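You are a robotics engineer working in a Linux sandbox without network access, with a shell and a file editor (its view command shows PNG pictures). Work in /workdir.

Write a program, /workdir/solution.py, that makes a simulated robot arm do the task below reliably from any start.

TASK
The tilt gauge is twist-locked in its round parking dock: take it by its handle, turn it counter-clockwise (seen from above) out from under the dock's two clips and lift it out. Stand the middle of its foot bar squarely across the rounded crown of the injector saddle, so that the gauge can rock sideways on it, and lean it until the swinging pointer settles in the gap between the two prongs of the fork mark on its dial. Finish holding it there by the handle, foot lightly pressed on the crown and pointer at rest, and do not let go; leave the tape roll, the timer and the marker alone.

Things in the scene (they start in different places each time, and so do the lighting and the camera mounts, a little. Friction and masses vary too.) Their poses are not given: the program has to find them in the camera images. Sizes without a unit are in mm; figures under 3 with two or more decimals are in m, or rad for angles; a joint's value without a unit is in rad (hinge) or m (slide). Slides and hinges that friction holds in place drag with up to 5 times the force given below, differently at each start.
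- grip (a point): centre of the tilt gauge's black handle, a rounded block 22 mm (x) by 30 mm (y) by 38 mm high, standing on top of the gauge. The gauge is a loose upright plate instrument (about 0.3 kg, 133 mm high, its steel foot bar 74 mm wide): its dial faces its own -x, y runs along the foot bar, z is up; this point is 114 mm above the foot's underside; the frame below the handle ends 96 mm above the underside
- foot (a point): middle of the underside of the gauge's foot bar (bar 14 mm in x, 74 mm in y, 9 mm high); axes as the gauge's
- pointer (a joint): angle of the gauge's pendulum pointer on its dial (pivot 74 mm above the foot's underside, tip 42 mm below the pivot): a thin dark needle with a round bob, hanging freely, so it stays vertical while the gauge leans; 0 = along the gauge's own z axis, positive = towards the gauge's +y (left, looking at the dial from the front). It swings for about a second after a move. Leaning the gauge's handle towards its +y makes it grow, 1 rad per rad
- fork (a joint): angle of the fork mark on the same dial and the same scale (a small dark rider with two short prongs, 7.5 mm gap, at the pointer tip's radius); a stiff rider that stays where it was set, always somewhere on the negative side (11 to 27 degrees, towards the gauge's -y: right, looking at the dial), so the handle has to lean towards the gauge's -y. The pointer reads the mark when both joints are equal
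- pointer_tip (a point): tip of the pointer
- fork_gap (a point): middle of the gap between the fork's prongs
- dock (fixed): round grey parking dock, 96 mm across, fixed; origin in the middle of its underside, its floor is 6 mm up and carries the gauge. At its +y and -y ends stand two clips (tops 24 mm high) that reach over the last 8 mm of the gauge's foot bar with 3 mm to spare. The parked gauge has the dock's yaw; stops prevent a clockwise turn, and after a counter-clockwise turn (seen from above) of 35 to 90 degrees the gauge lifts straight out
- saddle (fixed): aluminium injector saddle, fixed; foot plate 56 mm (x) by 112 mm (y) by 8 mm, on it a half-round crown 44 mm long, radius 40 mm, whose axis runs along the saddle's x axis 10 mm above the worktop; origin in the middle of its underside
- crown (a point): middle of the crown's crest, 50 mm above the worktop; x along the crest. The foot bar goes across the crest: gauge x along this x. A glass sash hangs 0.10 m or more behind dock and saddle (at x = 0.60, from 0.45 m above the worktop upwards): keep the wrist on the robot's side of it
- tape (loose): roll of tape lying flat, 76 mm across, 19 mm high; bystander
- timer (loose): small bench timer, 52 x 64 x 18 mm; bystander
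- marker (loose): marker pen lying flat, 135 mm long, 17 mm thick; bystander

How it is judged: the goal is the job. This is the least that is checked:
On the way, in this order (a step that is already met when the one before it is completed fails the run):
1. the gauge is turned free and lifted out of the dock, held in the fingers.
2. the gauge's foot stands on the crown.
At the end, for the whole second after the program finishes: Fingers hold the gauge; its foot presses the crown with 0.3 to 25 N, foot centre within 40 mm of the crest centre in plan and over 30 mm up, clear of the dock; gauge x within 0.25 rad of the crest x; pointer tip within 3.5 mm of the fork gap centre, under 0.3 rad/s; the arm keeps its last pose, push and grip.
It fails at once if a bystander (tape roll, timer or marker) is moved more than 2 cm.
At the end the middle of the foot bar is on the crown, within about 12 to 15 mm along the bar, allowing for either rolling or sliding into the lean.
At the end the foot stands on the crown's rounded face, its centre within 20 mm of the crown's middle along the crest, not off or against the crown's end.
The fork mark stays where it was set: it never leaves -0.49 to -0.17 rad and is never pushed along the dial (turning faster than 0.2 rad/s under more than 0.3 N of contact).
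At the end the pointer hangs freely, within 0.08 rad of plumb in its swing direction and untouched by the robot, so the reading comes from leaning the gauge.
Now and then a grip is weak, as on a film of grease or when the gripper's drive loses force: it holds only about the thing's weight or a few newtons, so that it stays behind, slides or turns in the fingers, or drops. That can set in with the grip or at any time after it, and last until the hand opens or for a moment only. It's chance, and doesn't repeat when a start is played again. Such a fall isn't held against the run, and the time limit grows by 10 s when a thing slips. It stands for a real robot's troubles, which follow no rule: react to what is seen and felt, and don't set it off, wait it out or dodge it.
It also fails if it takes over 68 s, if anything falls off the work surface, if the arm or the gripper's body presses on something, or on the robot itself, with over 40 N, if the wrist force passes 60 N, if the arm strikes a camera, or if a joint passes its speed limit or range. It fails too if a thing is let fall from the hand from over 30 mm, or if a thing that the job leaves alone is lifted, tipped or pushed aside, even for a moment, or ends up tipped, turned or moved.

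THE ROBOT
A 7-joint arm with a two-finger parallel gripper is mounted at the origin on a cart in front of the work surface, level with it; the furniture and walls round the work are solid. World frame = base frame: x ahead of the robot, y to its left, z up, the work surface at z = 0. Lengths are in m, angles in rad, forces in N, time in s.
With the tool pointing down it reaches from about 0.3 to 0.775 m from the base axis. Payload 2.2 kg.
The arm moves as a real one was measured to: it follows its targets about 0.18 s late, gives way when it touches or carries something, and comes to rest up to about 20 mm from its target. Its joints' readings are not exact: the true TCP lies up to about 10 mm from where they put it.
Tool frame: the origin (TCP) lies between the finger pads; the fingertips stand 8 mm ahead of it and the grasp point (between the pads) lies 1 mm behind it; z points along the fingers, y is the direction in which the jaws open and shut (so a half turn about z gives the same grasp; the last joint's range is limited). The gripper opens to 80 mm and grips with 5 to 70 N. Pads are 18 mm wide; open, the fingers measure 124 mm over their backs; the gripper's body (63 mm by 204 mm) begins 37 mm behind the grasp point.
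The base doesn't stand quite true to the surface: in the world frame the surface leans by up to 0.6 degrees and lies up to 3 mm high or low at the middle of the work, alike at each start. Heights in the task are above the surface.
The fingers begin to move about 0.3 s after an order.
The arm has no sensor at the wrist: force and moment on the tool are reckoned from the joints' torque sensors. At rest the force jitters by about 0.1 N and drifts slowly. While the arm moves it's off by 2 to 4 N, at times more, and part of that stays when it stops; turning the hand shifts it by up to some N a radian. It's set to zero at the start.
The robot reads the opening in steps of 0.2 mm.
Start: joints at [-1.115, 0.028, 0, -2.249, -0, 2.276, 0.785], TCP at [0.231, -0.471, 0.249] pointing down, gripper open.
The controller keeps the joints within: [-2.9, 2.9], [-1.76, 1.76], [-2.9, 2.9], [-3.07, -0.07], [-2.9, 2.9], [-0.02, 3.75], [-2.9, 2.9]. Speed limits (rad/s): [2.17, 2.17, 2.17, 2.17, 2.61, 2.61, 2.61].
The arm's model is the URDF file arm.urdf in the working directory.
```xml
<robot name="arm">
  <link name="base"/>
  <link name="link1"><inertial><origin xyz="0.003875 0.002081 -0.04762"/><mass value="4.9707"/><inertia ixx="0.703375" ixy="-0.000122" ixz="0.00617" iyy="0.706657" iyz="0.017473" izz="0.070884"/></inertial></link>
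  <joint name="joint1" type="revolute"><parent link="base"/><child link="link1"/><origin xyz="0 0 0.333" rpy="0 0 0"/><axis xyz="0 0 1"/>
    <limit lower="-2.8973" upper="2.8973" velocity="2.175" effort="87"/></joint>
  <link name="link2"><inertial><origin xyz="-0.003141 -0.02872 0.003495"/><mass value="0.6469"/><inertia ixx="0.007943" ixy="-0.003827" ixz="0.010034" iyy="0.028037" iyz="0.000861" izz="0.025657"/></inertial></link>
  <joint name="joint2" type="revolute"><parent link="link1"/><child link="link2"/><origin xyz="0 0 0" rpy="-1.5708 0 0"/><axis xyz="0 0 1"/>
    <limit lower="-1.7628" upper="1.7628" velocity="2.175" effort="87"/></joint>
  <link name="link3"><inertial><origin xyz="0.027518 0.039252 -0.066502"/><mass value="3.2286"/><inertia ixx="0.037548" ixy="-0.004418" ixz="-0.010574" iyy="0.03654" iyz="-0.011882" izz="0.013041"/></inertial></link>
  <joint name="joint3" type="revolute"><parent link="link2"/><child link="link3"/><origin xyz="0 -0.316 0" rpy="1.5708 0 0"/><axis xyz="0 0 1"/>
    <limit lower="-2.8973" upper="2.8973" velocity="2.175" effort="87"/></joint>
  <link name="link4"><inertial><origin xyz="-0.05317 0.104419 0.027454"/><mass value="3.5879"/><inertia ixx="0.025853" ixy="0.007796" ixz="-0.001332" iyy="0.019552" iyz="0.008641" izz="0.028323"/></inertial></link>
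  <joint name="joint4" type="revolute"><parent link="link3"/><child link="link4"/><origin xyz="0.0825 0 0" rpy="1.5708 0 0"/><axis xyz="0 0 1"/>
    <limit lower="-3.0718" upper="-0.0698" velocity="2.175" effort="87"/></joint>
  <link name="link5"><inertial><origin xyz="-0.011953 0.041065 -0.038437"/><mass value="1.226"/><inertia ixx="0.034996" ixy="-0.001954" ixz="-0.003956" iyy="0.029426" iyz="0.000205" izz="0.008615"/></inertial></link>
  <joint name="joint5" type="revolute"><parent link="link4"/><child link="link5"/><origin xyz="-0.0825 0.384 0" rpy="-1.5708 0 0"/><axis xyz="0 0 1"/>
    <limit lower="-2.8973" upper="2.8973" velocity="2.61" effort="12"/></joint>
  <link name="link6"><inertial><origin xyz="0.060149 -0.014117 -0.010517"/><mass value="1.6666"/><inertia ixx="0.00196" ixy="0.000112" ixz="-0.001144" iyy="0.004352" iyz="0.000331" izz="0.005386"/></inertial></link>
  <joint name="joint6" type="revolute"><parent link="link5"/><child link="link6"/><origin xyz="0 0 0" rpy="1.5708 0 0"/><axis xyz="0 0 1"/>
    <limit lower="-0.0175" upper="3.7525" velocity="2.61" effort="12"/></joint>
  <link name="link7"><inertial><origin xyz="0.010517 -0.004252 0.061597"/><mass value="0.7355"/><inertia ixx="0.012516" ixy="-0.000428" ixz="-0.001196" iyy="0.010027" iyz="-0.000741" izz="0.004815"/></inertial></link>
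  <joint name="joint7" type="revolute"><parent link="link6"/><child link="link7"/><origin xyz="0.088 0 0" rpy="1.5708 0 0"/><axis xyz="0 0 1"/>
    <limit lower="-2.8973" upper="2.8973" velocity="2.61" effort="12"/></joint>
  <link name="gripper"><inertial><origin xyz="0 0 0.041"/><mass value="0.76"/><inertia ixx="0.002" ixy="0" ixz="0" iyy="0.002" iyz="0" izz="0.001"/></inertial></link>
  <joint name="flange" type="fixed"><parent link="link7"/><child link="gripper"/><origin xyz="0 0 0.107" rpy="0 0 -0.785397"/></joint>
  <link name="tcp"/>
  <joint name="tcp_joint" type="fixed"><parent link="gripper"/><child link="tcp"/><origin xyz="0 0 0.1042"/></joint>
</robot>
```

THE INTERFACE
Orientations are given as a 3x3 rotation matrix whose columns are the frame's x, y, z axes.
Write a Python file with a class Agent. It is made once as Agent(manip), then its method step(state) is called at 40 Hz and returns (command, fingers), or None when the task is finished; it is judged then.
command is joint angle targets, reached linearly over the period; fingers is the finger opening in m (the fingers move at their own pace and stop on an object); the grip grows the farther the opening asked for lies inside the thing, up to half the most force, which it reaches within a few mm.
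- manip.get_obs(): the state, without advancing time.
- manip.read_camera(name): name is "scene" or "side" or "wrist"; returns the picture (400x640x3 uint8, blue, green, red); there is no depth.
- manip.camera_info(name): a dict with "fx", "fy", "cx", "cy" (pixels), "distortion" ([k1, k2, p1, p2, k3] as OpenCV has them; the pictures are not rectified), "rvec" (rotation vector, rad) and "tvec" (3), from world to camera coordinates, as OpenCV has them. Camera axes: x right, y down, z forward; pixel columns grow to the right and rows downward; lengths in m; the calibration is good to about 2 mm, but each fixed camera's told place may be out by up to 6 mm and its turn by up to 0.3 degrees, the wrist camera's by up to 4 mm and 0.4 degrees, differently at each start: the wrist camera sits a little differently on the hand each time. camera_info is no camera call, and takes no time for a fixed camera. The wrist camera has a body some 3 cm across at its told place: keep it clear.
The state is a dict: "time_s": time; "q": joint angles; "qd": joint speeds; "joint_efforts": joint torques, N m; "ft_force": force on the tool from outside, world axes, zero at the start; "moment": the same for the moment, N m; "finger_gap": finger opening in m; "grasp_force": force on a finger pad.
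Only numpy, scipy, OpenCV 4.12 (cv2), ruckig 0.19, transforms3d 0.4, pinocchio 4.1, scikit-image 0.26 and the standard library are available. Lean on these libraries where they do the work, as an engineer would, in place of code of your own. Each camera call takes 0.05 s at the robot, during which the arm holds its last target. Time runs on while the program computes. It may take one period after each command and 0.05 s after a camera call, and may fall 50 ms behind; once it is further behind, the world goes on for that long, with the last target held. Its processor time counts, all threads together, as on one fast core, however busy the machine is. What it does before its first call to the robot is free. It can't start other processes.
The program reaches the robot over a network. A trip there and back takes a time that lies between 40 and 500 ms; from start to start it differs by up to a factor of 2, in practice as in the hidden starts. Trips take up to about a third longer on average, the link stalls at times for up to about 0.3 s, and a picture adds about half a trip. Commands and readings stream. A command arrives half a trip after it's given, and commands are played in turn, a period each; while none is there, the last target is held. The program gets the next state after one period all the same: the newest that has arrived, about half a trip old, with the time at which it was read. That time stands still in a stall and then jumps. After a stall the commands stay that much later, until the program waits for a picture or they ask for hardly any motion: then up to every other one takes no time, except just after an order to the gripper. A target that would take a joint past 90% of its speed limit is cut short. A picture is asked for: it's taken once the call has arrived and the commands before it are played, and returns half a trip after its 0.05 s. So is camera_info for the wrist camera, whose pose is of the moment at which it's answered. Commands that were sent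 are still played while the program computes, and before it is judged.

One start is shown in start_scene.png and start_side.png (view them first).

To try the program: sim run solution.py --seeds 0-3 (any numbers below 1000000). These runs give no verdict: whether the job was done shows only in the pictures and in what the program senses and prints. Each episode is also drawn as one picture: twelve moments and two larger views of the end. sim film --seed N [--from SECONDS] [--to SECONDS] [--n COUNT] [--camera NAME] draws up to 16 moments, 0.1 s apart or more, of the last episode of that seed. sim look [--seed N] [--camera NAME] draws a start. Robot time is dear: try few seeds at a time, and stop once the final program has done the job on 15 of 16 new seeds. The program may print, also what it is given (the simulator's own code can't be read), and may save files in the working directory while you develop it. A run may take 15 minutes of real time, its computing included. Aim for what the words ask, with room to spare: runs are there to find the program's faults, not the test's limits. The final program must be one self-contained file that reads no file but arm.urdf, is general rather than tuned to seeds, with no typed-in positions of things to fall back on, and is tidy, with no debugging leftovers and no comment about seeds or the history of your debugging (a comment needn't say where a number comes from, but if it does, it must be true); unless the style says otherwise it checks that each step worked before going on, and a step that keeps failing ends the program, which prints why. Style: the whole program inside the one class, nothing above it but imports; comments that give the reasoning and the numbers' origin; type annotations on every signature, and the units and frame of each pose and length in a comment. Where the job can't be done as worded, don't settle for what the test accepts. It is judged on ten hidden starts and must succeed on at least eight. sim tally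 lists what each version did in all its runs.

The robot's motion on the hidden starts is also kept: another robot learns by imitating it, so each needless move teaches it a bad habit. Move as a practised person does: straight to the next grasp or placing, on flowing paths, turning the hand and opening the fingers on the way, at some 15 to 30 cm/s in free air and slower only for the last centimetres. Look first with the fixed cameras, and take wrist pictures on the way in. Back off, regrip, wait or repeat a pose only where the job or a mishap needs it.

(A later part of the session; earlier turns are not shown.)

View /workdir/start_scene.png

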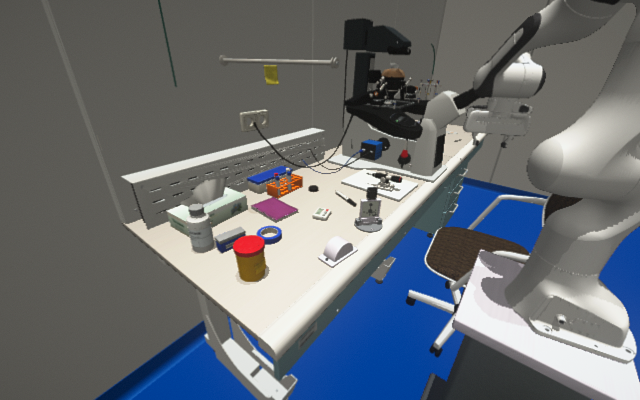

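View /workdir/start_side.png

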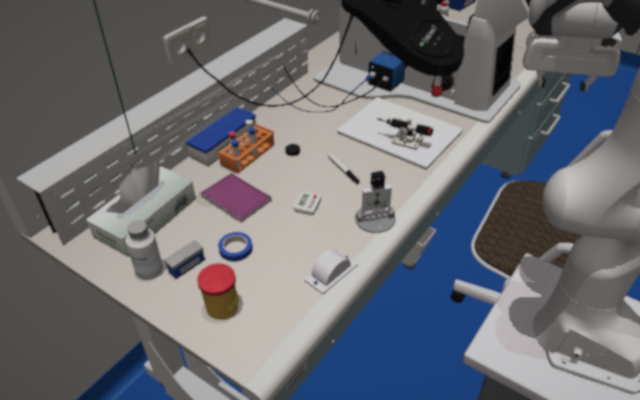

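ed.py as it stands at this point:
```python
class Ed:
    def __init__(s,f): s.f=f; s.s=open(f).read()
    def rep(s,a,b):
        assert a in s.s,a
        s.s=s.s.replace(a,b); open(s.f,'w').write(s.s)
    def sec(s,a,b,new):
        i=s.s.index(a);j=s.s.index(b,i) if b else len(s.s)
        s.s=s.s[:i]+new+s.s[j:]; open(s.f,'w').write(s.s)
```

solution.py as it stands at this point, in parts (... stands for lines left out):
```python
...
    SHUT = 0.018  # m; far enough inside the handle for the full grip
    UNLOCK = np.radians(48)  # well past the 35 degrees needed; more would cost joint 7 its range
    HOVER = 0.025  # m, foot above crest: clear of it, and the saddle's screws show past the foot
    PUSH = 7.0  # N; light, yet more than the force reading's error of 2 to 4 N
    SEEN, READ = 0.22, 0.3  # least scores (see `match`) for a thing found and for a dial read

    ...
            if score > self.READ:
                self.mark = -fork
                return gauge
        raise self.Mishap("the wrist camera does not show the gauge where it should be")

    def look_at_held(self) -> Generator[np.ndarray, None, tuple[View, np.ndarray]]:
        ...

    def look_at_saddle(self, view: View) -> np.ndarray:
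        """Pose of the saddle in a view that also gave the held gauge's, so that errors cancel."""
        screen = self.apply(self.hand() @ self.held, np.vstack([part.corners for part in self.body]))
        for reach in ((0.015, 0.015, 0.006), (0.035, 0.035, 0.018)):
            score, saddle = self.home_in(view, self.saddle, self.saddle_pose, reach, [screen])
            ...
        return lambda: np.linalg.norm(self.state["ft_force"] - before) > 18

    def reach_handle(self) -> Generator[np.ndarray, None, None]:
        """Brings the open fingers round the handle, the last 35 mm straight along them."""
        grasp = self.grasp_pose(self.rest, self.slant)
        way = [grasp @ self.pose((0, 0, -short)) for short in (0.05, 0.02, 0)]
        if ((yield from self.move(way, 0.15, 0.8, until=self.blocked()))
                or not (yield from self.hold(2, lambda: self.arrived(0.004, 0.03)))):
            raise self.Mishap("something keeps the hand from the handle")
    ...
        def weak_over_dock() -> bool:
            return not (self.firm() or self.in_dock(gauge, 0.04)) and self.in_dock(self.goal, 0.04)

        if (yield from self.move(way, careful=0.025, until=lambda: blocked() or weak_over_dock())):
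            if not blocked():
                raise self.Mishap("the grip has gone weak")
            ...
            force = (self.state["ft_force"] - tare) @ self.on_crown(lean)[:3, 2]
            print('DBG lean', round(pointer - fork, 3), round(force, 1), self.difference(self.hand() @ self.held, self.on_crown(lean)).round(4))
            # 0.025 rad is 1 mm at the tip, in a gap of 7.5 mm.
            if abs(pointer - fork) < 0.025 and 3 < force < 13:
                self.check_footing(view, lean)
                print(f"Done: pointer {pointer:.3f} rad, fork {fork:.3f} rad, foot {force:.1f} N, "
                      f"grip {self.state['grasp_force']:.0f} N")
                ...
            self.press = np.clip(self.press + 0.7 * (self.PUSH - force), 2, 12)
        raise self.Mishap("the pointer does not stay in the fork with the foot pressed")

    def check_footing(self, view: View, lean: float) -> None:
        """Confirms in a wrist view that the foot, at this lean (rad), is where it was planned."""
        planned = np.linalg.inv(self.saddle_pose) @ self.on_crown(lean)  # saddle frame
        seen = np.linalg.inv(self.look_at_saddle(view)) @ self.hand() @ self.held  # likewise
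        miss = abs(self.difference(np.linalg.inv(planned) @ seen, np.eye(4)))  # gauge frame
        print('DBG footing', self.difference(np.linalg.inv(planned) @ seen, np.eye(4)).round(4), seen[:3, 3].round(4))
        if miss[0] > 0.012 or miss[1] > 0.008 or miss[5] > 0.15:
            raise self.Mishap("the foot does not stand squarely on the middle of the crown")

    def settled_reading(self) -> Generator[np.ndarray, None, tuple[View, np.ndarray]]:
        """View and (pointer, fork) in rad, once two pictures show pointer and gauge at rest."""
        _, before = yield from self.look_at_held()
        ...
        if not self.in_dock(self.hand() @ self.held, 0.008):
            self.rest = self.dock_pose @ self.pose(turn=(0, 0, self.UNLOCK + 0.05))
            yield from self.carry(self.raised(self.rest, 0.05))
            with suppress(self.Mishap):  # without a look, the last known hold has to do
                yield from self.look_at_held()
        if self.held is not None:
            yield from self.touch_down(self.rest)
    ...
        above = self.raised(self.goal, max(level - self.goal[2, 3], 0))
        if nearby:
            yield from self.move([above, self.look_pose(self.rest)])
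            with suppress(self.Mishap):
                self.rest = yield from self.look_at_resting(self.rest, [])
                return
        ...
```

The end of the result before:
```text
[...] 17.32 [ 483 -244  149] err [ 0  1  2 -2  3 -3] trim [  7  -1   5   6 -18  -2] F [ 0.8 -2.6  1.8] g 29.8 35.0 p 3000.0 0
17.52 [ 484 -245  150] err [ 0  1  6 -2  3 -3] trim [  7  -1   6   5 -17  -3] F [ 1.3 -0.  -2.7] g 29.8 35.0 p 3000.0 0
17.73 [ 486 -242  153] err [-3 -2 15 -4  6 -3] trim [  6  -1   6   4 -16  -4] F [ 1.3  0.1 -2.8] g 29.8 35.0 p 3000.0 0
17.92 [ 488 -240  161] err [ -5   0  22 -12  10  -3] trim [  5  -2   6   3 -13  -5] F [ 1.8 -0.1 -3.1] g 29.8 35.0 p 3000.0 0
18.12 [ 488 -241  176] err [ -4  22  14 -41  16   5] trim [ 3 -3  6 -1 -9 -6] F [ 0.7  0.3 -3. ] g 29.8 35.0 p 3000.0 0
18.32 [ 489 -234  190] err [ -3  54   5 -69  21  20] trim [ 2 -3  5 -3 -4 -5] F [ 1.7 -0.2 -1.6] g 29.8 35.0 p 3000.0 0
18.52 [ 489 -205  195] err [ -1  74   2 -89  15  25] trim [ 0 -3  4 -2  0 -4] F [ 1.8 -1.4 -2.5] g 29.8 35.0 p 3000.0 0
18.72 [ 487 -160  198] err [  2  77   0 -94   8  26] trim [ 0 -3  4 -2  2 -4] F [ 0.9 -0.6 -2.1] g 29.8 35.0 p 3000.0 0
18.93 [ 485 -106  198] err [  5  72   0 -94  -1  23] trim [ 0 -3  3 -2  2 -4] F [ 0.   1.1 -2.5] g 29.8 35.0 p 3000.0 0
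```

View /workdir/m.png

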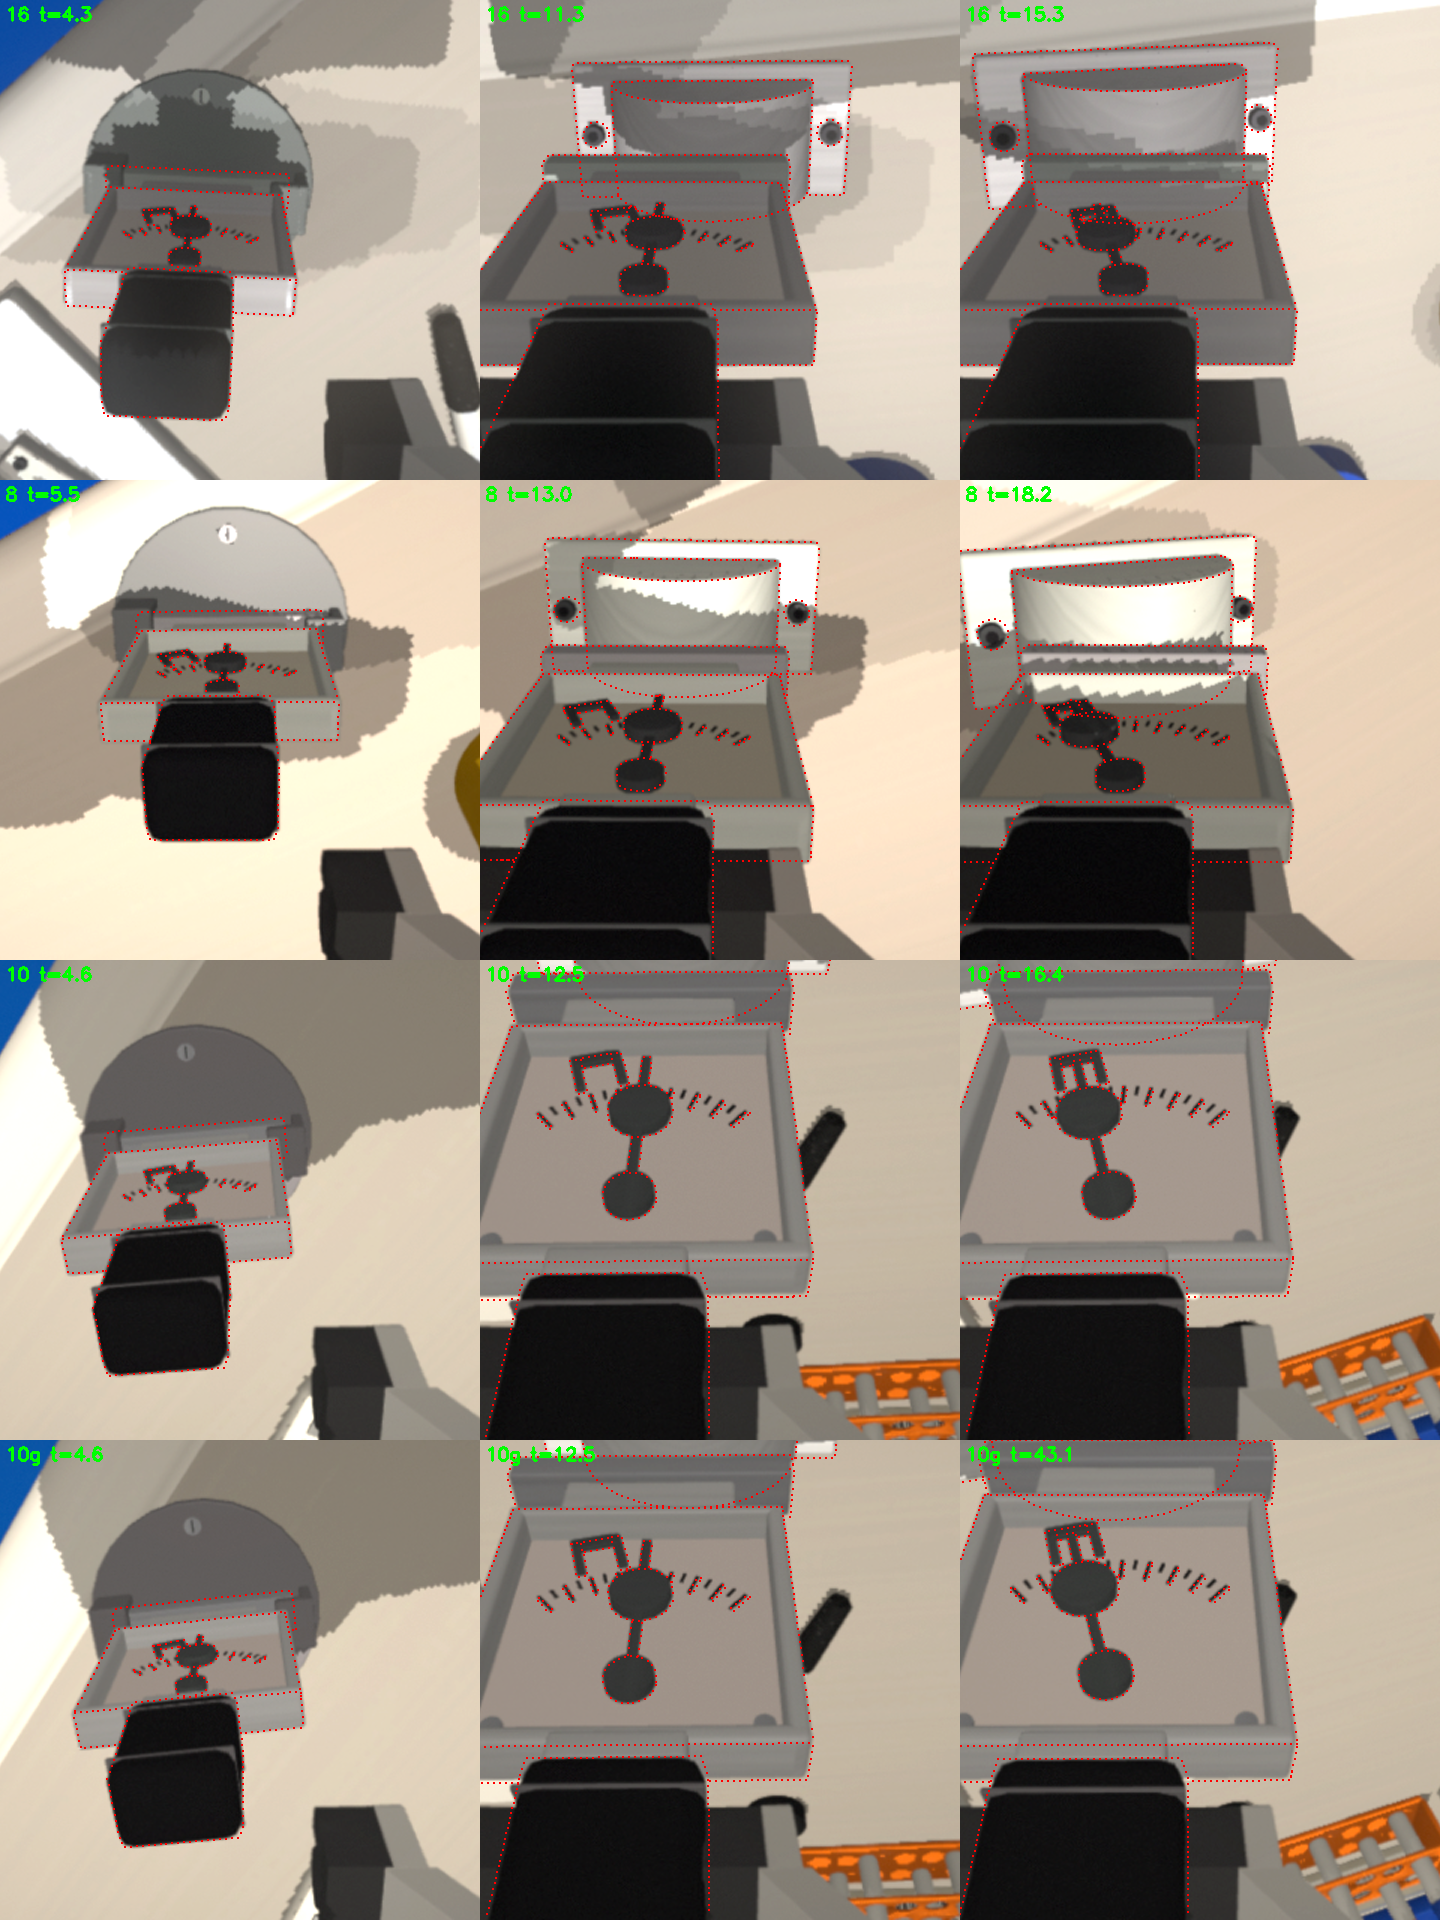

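```bash
cd /workdir; python - <<'E'
from ed import Ed
h=Ed('head.py')
h.rep("PUSH = 7.0  # N; light, yet more than the force reading's error of 2 to 4 N","PUSH = 8.0  # N at the foot, weight included; light, yet twice the force reading's error")
j=Ed('job.py')
j.rep("3 < force < 13","4 < force < 14")
j.rep('raise self.Mishap("the wrist camera does not show the gauge','raise self.Failure("the wrist camera does not show the gauge')
j.rep("            with suppress(self.Mishap):\n                self.rest = yield","            with suppress(self.Failure):  # if it is not there, the fixed cameras may find it\n                self.rest = yield")
j.rep("        way = [grasp @ self.pose((0, 0, -short)) for short in (0.05, 0.02, 0)]\n","""        way = [self.grasp_pose(self.rest, 0.6 * self.slant) @ self.pose((0, 0, -0.05)),
               grasp @ self.pose((0, 0, -0.02)), grasp]
""")
j.rep("Brings the open fingers round the handle, the last 35 mm straight along them.","Brings the open fingers round the handle, lining them up while they are above it.")
j.sec("                self.check_footing(view, lean)","                return\n",'''                miss = self.check_footing(view, lean)
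                print(f"Done: pointer {pointer:.3f} rad, fork {fork:.3f} rad, foot {force:.1f} N "
                      f"and {1000 * miss:.0f} mm off its spot, "
                      f"grip {self.state['grasp_force']:.0f} N")
''')
j.rep('''lean: float) -> None:
        """Confirms in a wrist view that the foot, at this lean (rad), is where it was planned."""''','''lean: float) -> float:
        """Confirms that the foot, at this lean (rad), is on its spot; returns how far off (m)."""''')
j.rep('''on the middle of the crown")
''','''on the middle of the crown")
        return float(np.hypot(*miss[:2]))
''')
j.rep("        screen = self.apply(self.hand() @ self.held, np.vstack([part.corners for part in self.body]))","        corners = np.vstack([part.corners for part in self.body])  # m, gauge frame\n        screen = self.apply(self.hand() @ self.held, corners)")
j.rep("        if (yield from self.move(way, careful","        # A brisk start would swing the hand some 8 mm sideways, towards the clips.\n        if (yield from self.move(way, careful")
E
cat head.py vision.py motion.py job.py | grep -v "DBG" > solution.py; mkdir -p dev; mv head.py vision.py motion.py job.py job_lying.bak dev/; awk 'length>100{print FILENAME":"NR": "length}' solution.py; wc -l solution.py; sed -n '1,125p;375,900p' solution.py
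```

```text
solution.py:479: 101
solution.py:622: 102
919 solution.py
from collections import deque
from collections.abc import Callable, Generator, Sequence
from contextlib import suppress
from typing import Any, NamedTuple

import cv2
import numpy as np
import pinocchio as pin
import ruckig
from scipy.interpolate import BSpline
from scipy.optimize import least_squares
from scipy.spatial.transform import Rotation


class Agent:
    """Takes the tilt gauge out of its dock and leans it on the saddle until it reads its mark.

    Units are m, rad, s and N unless a comment says mm or px. A pose is a 4x4 matrix, in the
    world frame unless a comment names another. "World" is the world as the joint readings put
    it: the wrist camera shares their error, so what it measures is what the hand must aim at.
    The gauge's frame has its origin at the foot point, the saddle's under its middle.

    Everything is found by fitting the outlines of simple solids to the edges in a picture,
    because the lighting changes the grey values too much for thresholds.
    """

    class Failure(Exception):
        """A step that cannot be made to work; it ends the program."""

    class Mishap(Exception):
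        """The gauge is not held as it should be, and has to be taken anew."""

    class View(NamedTuple):
        """An undistorted picture."""
        light: np.ndarray  # log of the grey value, so that edges count the same in shadow
        matrix: np.ndarray  # 3x4, world point (m) to homogeneous pixel

    class Solid(NamedTuple):
        """A convex part of a thing."""
        corners: np.ndarray  # m, the thing's frame
        dark: bool = False  # known to be darker than what lies behind it
        hinge: int = -1  # POINTER or FORK if it turns about the dial's pivot

    class Edges(NamedTuple):
        """Samples of a thing's visible outlines."""
        points: np.ndarray  # m, the thing's frame
        along: np.ndarray  # unit direction of the outline, the thing's frame
        dark: np.ndarray
        hinge: np.ndarray

    POINTER, FORK = 0, 1

    # Sizes from the task, m.
    GRIP_HEIGHT = 0.114  # gauge frame
    PIVOT_HEIGHT = 0.074  # gauge frame
    DOCK_FLOOR = 0.006  # above the worktop
    CROWN_AXIS = 0.010  # saddle frame
    CROWN_RADIUS = 0.040
    HANDLE_WIDTH = 0.030
    WEIGHT = 3.0  # N

    # The microscope's stage, part of the furniture, overhangs the bench at the height of the hand.
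    # This is the corner (m, world) of a box round it that extends to +x, -y and +z; it was
    # triangulated in the fixed cameras' pictures and widened to where the hand was felt to touch.
    STAGE = np.array([0.48, -0.34, 0.23])
    LANE = STAGE[:2] + (-0.19, 0.16)  # m, world x and y: a way round it for the turning hand

    PERIOD = 0.025  # s
    OPEN = 0.06  # m; 15 mm to spare on each side of the handle, and quick to close
    SHUT = 0.018  # m; far enough inside the handle for the full grip
    UNLOCK = np.radians(48)  # well past the 35 degrees needed; more would cost joint 7 its range
    HOVER = 0.025  # m, foot above crest: clear of it, and the saddle's screws show past the foot
    PUSH = 8.0  # N at the foot, weight included; light, yet twice the force reading's error
    SEEN, READ = 0.22, 0.3  # least scores (see `match`) for a thing found and for a dial read

    # The arm acts as springs in the joints (N m/rad) and at the TCP (N/m, N m/rad), against dry
    # friction (N m). These values reproduce how far it stopped short of its targets in trial
    # moves; the friction is set about a fifth low, since too much would make the arm hunt.
    JOINT_SPRINGS = np.diag([40.0, 30, 50, 25, 35, 25, 10])
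    TCP_SPRINGS = np.diag([400.0, 400, 400, 15, 15, 15])
    FRICTION = np.array([0.36, 0.56, 0.4, 0.88, 0.75, 0.72, 0.4])
    # With the camera on the dial's side, unlocking and leaning can each wind joint 7 past its
    # stop. Carrying the elbow this far to the right (see `inverse`) unwinds it by about 0.7 rad.
    ELBOW = 0.7

    def __init__(self, manip: Any) -> None:
        cv2.setNumThreads(1)  # every thread's time is charged
        self.manip = manip
        self.model = pin.buildModelFromUrdf("arm.urdf")
        self.data = self.model.createData()
        self.tcp = self.model.getFrameId("tcp")
        self.build_shapes()
        # Tool pointing down, jaws along y and the wrist camera on the -x side, where the dial is.
        self.down = self.pose(turn=(0, np.pi, 0))
        self.state = manip.get_obs()
        self.fresh = False  # whether the state is newer than the one before
        self.joints = np.array(self.state["q"])  # rad, where the joints are meant to be
        self.goal = self.forward(self.joints)  # pose at which the TCP is meant to be
        self.trail = deque([self.goal] * 48, maxlen=48)  # the goals of the last 1.2 s
        self.trim = np.zeros(6)  # m and rad, world axes: added to the goal against the arm's sag
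        self.drag = np.zeros(7)  # -1 to 1: the way each joint last moved against its friction
        self.elbow = abs(np.sin(self.joints[1]) * np.sin(self.joints[2]))  # see `inverse`
        self.fingers = self.OPEN
        self.push = np.zeros(3)  # N, world axes: force that the hand is to exert
        self.press = self.PUSH  # N, what is asked of the springs to get PUSH at the foot
        self.touching = False  # whether dock or crown decide where the hand is
        self.held: np.ndarray | None = None  # pose of the gauge in the tool frame
        self.lens = manip.camera_info("wrist")
        self.mount = np.linalg.inv(self.goal) @ self.camera_pose(self.lens)  # camera, tool frame
        self.dock_pose = np.eye(4)  # pose of the gauge as it was parked; found by the cameras
        self.saddle_pose = np.eye(4)  # likewise
        self.rest = np.eye(4)  # pose in which the gauge last rested by itself
        self.slant = 0.0  # rad by which the hand leans back from the gauge, towards its -x
        self.mark = 0.0  # rad, lean towards -y that the fork asks for; read off the dial
        self.job = self.run()

    def step(self, state: dict) -> tuple[np.ndarray, float] | None:
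        """The next joint targets (rad) and finger opening (m), or None at the end."""
        self.fresh = state["time_s"] > self.state["time_s"]
        self.state = state
        try:
            return next(self.job), self.fingers
        except self.Failure as failure:
            print(f"Stopped: {failure}")
        except StopIteration:
                 for _, pose in rough[:6] for turn in (-0.09, 0, 0.09)]
        _, pose = self.search(views, solids, poses, self.grid((0.008, 0.008, 0), [0.002] * 3),
                              1.2)[0]
        # The cameras' mounting errors differ by more than a pixel, so each is fitted alone.
        fits = [self.refine([view], solids, pose, (0.01, 0.01, 1e-4, 1e-3, 1e-3, 0.2), (3, 2))
                for view in views]
        step = np.mean([self.difference(fit[1], pose) for fit in fits], axis=0)
        return float(np.mean([fit[0] for fit in fits])), self.nudged(pose, step)

    def home_in(self, view: View, solids: Sequence[Solid], guess: np.ndarray,
                reach: Sequence[float],
                screens: Sequence[np.ndarray] = ()) -> tuple[float, np.ndarray]:
        """Score and pose of a thing that rests within `reach` (m, world axes) of a guessed pose."""
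        poses = [self.nudged(guess, (0, 0, 0, 0, 0, turn)) for turn in np.linspace(-0.3, 0.3, 7)]
        _, pose = self.search([view], solids, poses, self.grid(reach, (0.0025, 0.0025, 0.006)), 3.0,
                              screens)[0]
        return self.refine([view], solids, pose, (0.005, 0.005, 0.005, 0.002, 0.002, 0.1),
                           (6, 4, 2), screens=screens)[:2]

    def read_dial(self, view: View, gauge: np.ndarray,
                  screens: Sequence[np.ndarray] = ()) -> tuple[float, np.ndarray, np.ndarray]:
        """Score, pose and (pointer, fork) angles in rad of a gauge whose pose is nearly known."""
        slopes, still = self.slopes(view, 1.2), np.zeros((1, 3))
        angles = []
        # The fork's range is the task's, with a little to spare.
        for hinge, trials in ((self.POINTER, np.arange(-0.7, 0.4, 0.025)),
                              (self.FORK, np.arange(-0.52, -0.14, 0.015))):
            solids = [solid for solid in self.gauge if solid.hinge == hinge]
            scores = [self.match(view, slopes, self.outline(view, solids, gauge, 2, (a, a)), gauge,
                                 still)[0] for a in trials]
            angles.append(trials[np.argmax(scores)])
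        return self.refine([view], self.gauge, gauge, np.repeat([0.002, 0.02], 3), (3, 2, 1.5),
                           angles, screens)

    # ------------------------------------------------------------------ moving the arm

    def forward(self, joints: np.ndarray) -> np.ndarray:
        """Pose of the TCP for joint angles (rad)."""
        pin.framesForwardKinematics(self.model, self.data, np.asarray(joints))
        return self.data.oMf[self.tcp].homogeneous.copy()

    def hand(self) -> np.ndarray:
        """Pose of the TCP as last read."""
        return self.forward(self.state["q"])

    def jacobian(self, joints: np.ndarray) -> np.ndarray:
        """TCP motion (m, rad, world axes) for each rad of each joint."""
        return pin.computeFrameJacobian(self.model, self.data, joints, self.tcp,
                                        pin.LOCAL_WORLD_ALIGNED)

    def inverse(self, pose: np.ndarray, elbow: float, joints: np.ndarray) -> np.ndarray:
        """Joint angles (rad) for a TCP pose and an elbow that are close to those of `joints`.

        The elbow names the arm's spare freedom: the sine of the tilt of the arm's plane, which is
        sin(joint 2) sin(joint 3), positive when the elbow is carried to the right.
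        """
        for _ in range(3):
            sin, cos = np.sin(joints), np.cos(joints)
            miss = np.r_[self.difference(pose, self.forward(joints)), elbow - sin[1] * sin[2]]
            slope = np.vstack([self.jacobian(joints),
                               [0, cos[1] * sin[2], sin[1] * cos[2], 0, 0, 0, 0]])
            joints = joints + np.linalg.solve(slope.T @ slope + 1e-4 * np.eye(7), slope.T @ miss)
        return joints

    def path(self, poses: Sequence[np.ndarray], speed: float, spin: float,
             careful: float = 0.0) -> list[tuple[np.ndarray, float]]:
        """TCP pose and share of the way for each period, from the first pose to the last.

        The poses between are corners that it rounds. It starts and ends at rest, and cruises at
        `speed` (m/s) or `spin` (rad/s), but at a third of that within `careful` (m) of the start.
        """
        knots = np.array([[*pose[:3, 3], *Rotation.from_matrix((pose @ self.down)[:3, :3])
                           .as_euler("ZXY")] for pose in poses])
        # Headings are counted clockwise from a direction that joint 7 cannot give the hand, so
        # that no path turns through it.
        wrap = np.arctan2(knots[:, 1], knots[:, 0]) + np.radians(70)
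        knots[:, 3] = wrap - (wrap - knots[:, 3]) % (2 * np.pi)
        degree = min(2, len(poses) - 1)
        breaks = np.pad(np.linspace(0, 1, len(poses) - degree + 1), degree, mode="edge")
        curve = BSpline(breaks, knots, degree)
        places = np.linspace(0, 1, 200)
        steps = np.diff(curve(places), axis=0) / np.repeat([speed, spin], 3)
        if careful:
            away = np.linalg.norm(curve(places[1:])[:, :3] - knots[0, :3], axis=1, keepdims=True)
            steps *= np.interp(away, (careful, 2.5 * careful), (3, 1))
        cruise = np.r_[0, np.cumsum(np.linalg.norm(steps, axis=1) + 1e-7)]  # s at full speed
        wish, timing = ruckig.InputParameter(1), ruckig.Trajectory(1)
        wish.target_position = [cruise[-1]]
        # Full speed after about 0.7 s: gentle on the grip and on the pointer.
        wish.max_velocity, wish.max_acceleration, wish.max_jerk = [1.0], [2.2], [9.0]
        ruckig.Ruckig(1).calculate(wish, timing)
        times = np.arange(0, timing.duration, self.PERIOD) + self.PERIOD
        done = np.array([timing.at_time(t)[0][0] for t in times])
        rows = curve(np.interp(done, cruise, places))
        turns = Rotation.from_euler("ZXY", rows[:, 3:]).as_rotvec()
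        return [(self.pose(row[:3], turn) @ self.down, share)
                for row, turn, share in zip(rows, turns, done / cruise[-1])]

    def command(self, goal: np.ndarray) -> np.ndarray:
        """Joint targets (rad) for this period that bring the yielding arm to the TCP pose."""
        self.check_grip()
        self.goal = goal
        self.trail.append(goal)
        if self.fresh:
            # The reading shows a goal 0.2 to 0.45 s old (the arm's lag and the link), or a yet older
            # one if a stall has delayed a move. What none of them explains is sag, and is
            # integrated away in about 0.6 s.
            recent = list(self.trail)[-18 if self.slower_than(0.04) else 0:-8]
            hand, scale = self.hand(), np.repeat([0.005, 0.025], 3)  # m, rad
            error = min((self.difference(past, hand) for past in recent),
                        key=lambda step: np.linalg.norm(step / scale))
            if self.touching:
                error[:3] = 0  # integrating against a contact would only build up force
            self.trim += 1.6 * self.PERIOD * error.clip(-scale, scale)
            self.trim = self.trim.clip(-5 * scale, 5 * scale)
        joints = self.inverse(self.nudged(goal, self.trim), self.elbow, self.joints)
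        if self.room(joints) < 0.05:
            raise self.Failure("the next pose lies beyond a joint's range")
        self.drag = np.clip(self.drag + (joints - self.joints) / 0.004, -1, 1)
        self.joints = joints
        # Stretch the springs by just enough to beat the friction and to give the push.
        jacobian = self.jacobian(joints)
        springs = self.JOINT_SPRINGS + jacobian.T @ self.TCP_SPRINGS @ jacobian
        torques = self.FRICTION * self.drag + self.push @ jacobian[:3]
        return joints + np.linalg.solve(springs, torques)

    def room(self, joints: np.ndarray) -> float:
        """The least distance of a joint from the end of its range, rad."""
        return min((joints - self.model.lowerPositionLimit).min(),
                   (self.model.upperPositionLimit - joints).min())

    def move(self, poses: Sequence[np.ndarray], speed: float = 0.25, spin: float = 1.3,
             careful: float = 0.0,
             until: Callable[[], bool] = lambda: False) -> Generator[np.ndarray, None, bool]:
        """Sends the TCP along a path (see `path`); returns whether `until` cut it short."""
        start = self.elbow
        for goal, share in self.path([self.goal, *poses], speed, spin, careful):
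            if until():
                return True
            # The first move swings the elbow out. That begins a little late, because while the
            # upper arm is still upright the least tilt would spin joints 1 and 3.
< truncated lines 270-396 >
...            ((0.012, 0.008, 0.024), np.linspace(-0.3, 0.3, 11))):
            poses = [hand @ self.pose(turn=(0, pitch, 0)) @ self.held for pitch in pitches]
            shifts = self.grid(reach, (0.0012, 0.0012, 0.003)) @ hand[:3, :3].T
            _, gauge = self.search([view], self.rigid, poses, shifts, 2.5, screens)[0]
            _, gauge, _ = self.refine([view], self.rigid, gauge, np.repeat([0.004, 0.04], 3),
                                      (6, 4), screens=screens)
            fits.append(self.read_dial(view, gauge, screens))
            if fits[-1][0] > self.READ + 0.08:
                break
        score, gauge, angles = max(fits, key=lambda fit: fit[0])
        if score < self.READ:
            raise self.Mishap("the dial is not to be seen in the hand")
        self.held = np.linalg.inv(hand) @ gauge
        return view, angles

    def look_at_saddle(self, view: View) -> np.ndarray:
        """Pose of the saddle in a view that also gave the held gauge's, so that errors cancel."""
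        corners = np.vstack([part.corners for part in self.body])  # m, gauge frame
        screen = self.apply(self.hand() @ self.held, corners)
        for reach in ((0.015, 0.015, 0.006), (0.035, 0.035, 0.018)):
            score, saddle = self.home_in(view, self.saddle, self.saddle_pose, reach, [screen])
            if score > self.READ:
                return saddle
        if score > self.SEEN:
            return saddle
        raise self.Mishap("the wrist camera does not show the saddle under the gauge")

    def check_grip(self) -> None:
        """Notices, in any period, that the gauge has left the fingers."""
        if self.held is not None and self.state["finger_gap"] < self.HANDLE_WIDTH - 0.006:
            self.held = None
            raise self.Mishap("the gauge has slipped out of the fingers")

    def firm(self) -> bool:
        """Whether the pads press with most of the 35 N that they should."""
        return self.state["grasp_force"] > 25

    def blocked(self) -> Callable[[], bool]:
        """A test for whether the force on the hand has changed from now by more than drift can."""
        before = np.array(self.state["ft_force"])
        return lambda: np.linalg.norm(self.state["ft_force"] - before) > 18

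    def reach_handle(self) -> Generator[np.ndarray, None, None]:
        """Brings the open fingers round the handle, lining them up while they are above it."""
        grasp = self.grasp_pose(self.rest, self.slant)
        way = [self.grasp_pose(self.rest, 0.6 * self.slant) @ self.pose((0, 0, -0.05)),
               grasp @ self.pose((0, 0, -0.02)), grasp]
        if ((yield from self.move(way, 0.15, 0.8, until=self.blocked()))
                or not (yield from self.hold(2, lambda: self.arrived(0.004, 0.03)))):
            raise self.Mishap("something keeps the hand from the handle")

    def close_fingers(self) -> Generator[np.ndarray, None, None]:
        """Grips, and checks by the opening that it is the handle that is between the pads."""
        self.fingers = self.SHUT
        yield from self.hold(2, lambda: self.state["finger_gap"] < self.HANDLE_WIDTH + 0.003)
        self.touching = True
        yield from self.hold(0.5, self.firm)
        if abs(self.state["finger_gap"] - self.HANDLE_WIDTH) > 0.004:
            raise self.Mishap("the fingers have missed the handle")
        self.held = np.linalg.inv(self.hand()) @ self.rest

    def open_fingers(self) -> Generator[np.ndarray, None, None]:
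        """Opens the hand, and waits until the pads are clear of the handle."""
        self.held, self.fingers, self.push = None, self.OPEN, np.zeros(3)
        yield from self.hold(1.5, lambda: self.state["finger_gap"] > self.HANDLE_WIDTH + 0.01)
        self.touching = False

    def in_dock(self, gauge: np.ndarray, margin: float) -> bool:
        """Whether a gauge at this pose is within `margin` (m) of the dock's middle, in plan."""
        return np.linalg.norm((gauge - self.dock_pose)[:2, 3]) < margin

    def take(self) -> Generator[np.ndarray, None, None]:
        """Grips the resting gauge firmly and, if it is under the clips, turns it free."""
        yield from self.reach_handle()
        yield from self.close_fingers()
        turn = self.UNLOCK - self.yaw(np.linalg.inv(self.dock_pose) @ self.rest)
        if self.in_dock(self.rest, 0.015) and turn > 0.05:
            # A slanted hand swings the whole wrist round, and would pull sideways at full pace.
            yield from self.move([self.nudged(self.goal, (0, 0, 0, 0, 0, turn))],
                                 spin=1.3 - 1.4 * self.slant)
            if not (yield from self.hold(1.5, lambda: self.arrived(0.012, 0.12))):
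                self.rest = self.hand() @ self.held
                raise self.Mishap("the gauge does not turn free")
            self.rest = self.nudged(self.rest, (0, 0, 0, 0, 0, turn))
        # While the gauge still rests, a grip that is felt to be weak can be renewed on the spot.
        if not self.firm():
            print(f"At {self.state['time_s']:.1f} s the grip is weak: gripping again")
            yield from self.open_fingers()
            yield from self.close_fingers()
            if not self.firm():
                raise self.Mishap("the grip stays weak")

    def carry(self, gauge: np.ndarray) -> Generator[np.ndarray, None, None]:
        """Lifts the held gauge straight up, and brings it over clips and crown to this pose.

        If the grip weakens while the gauge is leaving the dock, the dock is the nearest support.
        Later the crown is, and a foot that stands on it takes the weight off the fingers.
        """
        start, end = self.goal, self.carrying(gauge)
        level = self.carrying(self.on_crown(0))[2, 3] + self.HOVER + 0.012  # m, world z of the TCP
        rise = max(level - start[2, 3], 0.0)
        self.touching, self.push = False, np.array([0, 0, self.WEIGHT])
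        way = [self.raised(start, 0.15 * rise), self.raised(start, rise),
               self.raised(end, level - end[2, 3]), end]
        blocked = self.blocked()

        def weak_over_dock() -> bool:
            return not (self.firm() or self.in_dock(gauge, 0.04)) and self.in_dock(self.goal, 0.04)

        # A brisk start would swing the hand some 8 mm sideways, towards the clips.
        if (yield from self.move(way, careful=0.025, until=lambda: blocked() or weak_over_dock())):
            if not blocked():
                raise self.Mishap("the grip has gone weak")
            yield from self.move([self.hand()])  # takes the strain off
            raise self.Mishap("the gauge is caught on something")

    def touch_down(self, gauge: np.ndarray) -> Generator[np.ndarray, None, np.ndarray]:
        """Lowers the held gauge to about this pose, until its foot is felt to stand.

        Returns the force reading (N, world axes) that stands for a free foot.
        """
        landing = self.carrying(gauge)
        tare = np.array(self.state["ft_force"])

        def standing() -> bool:
            # While the arm moves the reading can be out by 4 N, so a light force counts only
            # once the descent has stalled.
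            stalled = self.velocity()[2] > -0.008 and self.hand()[2, 3] < landing[2, 3] + 0.012
            return self.state["ft_force"][2] - tare[2] > (3 if stalled else 8)

        height = (self.goal - landing)[2, 3]  # m; sideways errors are made up in the upper half
        felt = yield from self.move([self.raised(landing, share * height)
                                     for share in (0.5, 0.15, 0)], 0.06, until=standing)
        self.touching = True
        if not (felt or (yield from self.move([self.raised(landing, -0.025)], 0.015,
                                              until=standing))):
            raise self.Mishap("the foot finds nothing to stand on")
        return tare

    def roll(self, start: float, end: float) -> Generator[np.ndarray, None, None]:
        """Rolls the gauge on the crown from one lean to another (rad), pressing along its z."""
        periods = round((0.6 + 2.5 * abs(end - start)) / self.PERIOD)
        for phase in np.linspace(0, np.pi, periods):
            gauge = self.on_crown(start + (end - start) * (1 - np.cos(phase)) / 2)
            wanted = np.array([0, 0, self.WEIGHT]) - self.press * gauge[:3, 2]
            self.push += 0.2 * (wanted - self.push)
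            yield self.command(self.carrying(gauge))

    def lean_to_mark(self, tare: np.ndarray) -> Generator[np.ndarray, None, None]:
        """Leans the standing gauge until its pointer rests in the fork, foot lightly pressed.

        `tare` is the force reading (N, world axes) with the foot free.
        """
        if self.hand()[2, 3] < self.carrying(self.on_crown(0))[2, 3] - 0.005:
            yield from self.look_at_held()  # a hand this low means that the handle slid up in it
        self.press = self.PUSH
        lean, wanted = 0.0, self.mark
        for _ in range(6):
            # The standing foot tells the crown's height better than the camera does.
            planned = self.on_crown(lean)
            high = (np.linalg.inv(planned) @ self.hand() @ self.held)[2, 3]
            self.saddle_pose = self.pose(high * planned[:3, 2]) @ self.saddle_pose
            yield from self.roll(lean, wanted)
            lean = wanted
            yield from self.hold(0.7)  # the arm's lag, and most of the pointer's swing
            view, (pointer, fork) = yield from self.settled_reading()
            force = (self.state["ft_force"] - tare) @ self.on_crown(lean)[:3, 2]
            # 0.025 rad is 1 mm at the tip, in a gap of 7.5 mm.
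            if abs(pointer - fork) < 0.025 and 4 < force < 14:
                miss = self.check_footing(view, lean)
                print(f"Done: pointer {pointer:.3f} rad, fork {fork:.3f} rad, foot {force:.1f} N "
                      f"and {1000 * miss:.0f} mm off its spot, "
                      f"grip {self.state['grasp_force']:.0f} N")
                return
            wanted = np.clip(lean + pointer - fork, self.mark - 0.15, self.mark + 0.15)
            self.press = np.clip(self.press + 0.7 * (self.PUSH - force), 2, 12)
        raise self.Mishap("the pointer does not stay in the fork with the foot pressed")

    def check_footing(self, view: View, lean: float) -> float:
        """Confirms that the foot, at this lean (rad), is on its spot; returns how far off (m)."""
        planned = np.linalg.inv(self.saddle_pose) @ self.on_crown(lean)  # saddle frame
        seen = np.linalg.inv(self.look_at_saddle(view)) @ self.hand() @ self.held  # likewise
        miss = abs(self.difference(np.linalg.inv(planned) @ seen, np.eye(4)))  # gauge frame
        if miss[0] > 0.012 or miss[1] > 0.008 or miss[5] > 0.15:
            raise self.Mishap("the foot does not stand squarely on the middle of the crown")
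        return float(np.hypot(*miss[:2]))

    def settled_reading(self) -> Generator[np.ndarray, None, tuple[View, np.ndarray]]:
        """View and (pointer, fork) in rad, once two pictures show pointer and gauge at rest."""
        _, before = yield from self.look_at_held()
        for _ in range(8):
            yield from self.hold(self.PERIOD)
            held = self.held
            view, angles = yield from self.look_at_held()
            creep = np.linalg.norm(self.held[:3, 3] - held[:3, 3])  # m, of the foot in the hand
            if abs(angles - before)[self.POINTER] < 0.008 and creep < 0.0015:
                return view, angles
            before = angles
        raise self.Mishap("the pointer does not come to rest")

    # ------------------------------------------------------------------ mishaps, and the whole

    def put_down(self) -> Generator[np.ndarray, None, None]:
        """Stands the held gauge where it can be let go: it would not stay up on the crown."""
        yield from self.hold(1, lambda: self.arrived(0.01, 0.1))
        if np.linalg.norm((self.hand() @ self.held - self.rest)[:3, 3]) < 0.004:
            return
        if not self.in_dock(self.hand() @ self.held, 0.008):
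            self.rest = self.dock_pose @ self.pose(turn=(0, 0, self.UNLOCK + 0.05))
            yield from self.carry(self.raised(self.rest, 0.05))
            with suppress(self.Mishap):  # without a look, the last known hold has to do
                yield from self.look_at_held()
        if self.held is not None:
            yield from self.touch_down(self.rest)

    def find_dropped(self) -> np.ndarray:
        """Pose of a gauge that has dropped and landed on its foot, by the fixed cameras.

        A toppled one is left alone: the slanted grasp that could stand it up again would bring
        the forearm against the sash and the gripper's body down among the bystanders.
        """
        score, gauge = self.survey(self.fixed_views(), self.body, 0.0)
        if score < self.READ:
            raise self.Failure("the gauge has dropped and does not stand on the bench")
        return gauge

    def recover(self) -> Generator[np.ndarray, None, None]:
        """After a mishap, frees the hand and brings it over the gauge, wherever that now rests."""
        if self.held is not None:
            yield from self.put_down()
        nearby = np.linalg.norm((self.hand() - self.grasp_pose(self.rest))[:2, 3]) < 0.1
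        yield from self.open_fingers()
        level = self.look_pose(self.dock_pose)[2, 3]  # m, world z: clear of a standing gauge
        above = self.raised(self.goal, max(level - self.goal[2, 3], 0))
        if nearby:
            yield from self.move([above, self.look_pose(self.rest)])
            with suppress(self.Failure):  # if it is not there, the fixed cameras may find it
                self.rest = yield from self.look_at_resting(self.rest, [])
                return
        aside = above.copy()  # where the arm hides none of the bench from the fixed cameras
        aside[:2, 3] = self.LANE + (0.04, -0.06)
        yield from self.move([above, aside])
        yield from self.hold(1, lambda: self.arrived(0.03, 0.2))
        self.rest = self.find_dropped()
        yield from self.move([self.look_pose(self.rest)])
        self.rest = yield from self.look_at_resting(self.rest, [])

    def approach(self) -> Generator[np.ndarray, None, None]:
        """Finds dock and saddle, and brings the hand over the gauge for a closer look."""
        self.locate()
        self.rest = self.dock_pose
        look = self.look_pose(self.rest)
        line = self.path([self.goal, look], 0.5, 3)
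        corner = line[len(line) // 2][0]  # half turned and half way down
        corner[:2, 3] = self.LANE
        # The hand's turn counts towards the pace too, which leaves under 0.3 m/s for the TCP.
        yield from self.move([corner, look], 0.34, 2.0)
        self.rest = yield from self.look_at_resting(self.rest, self.dock)
        # The fixed cameras' error at the dock is mostly their error at the saddle as well.
```

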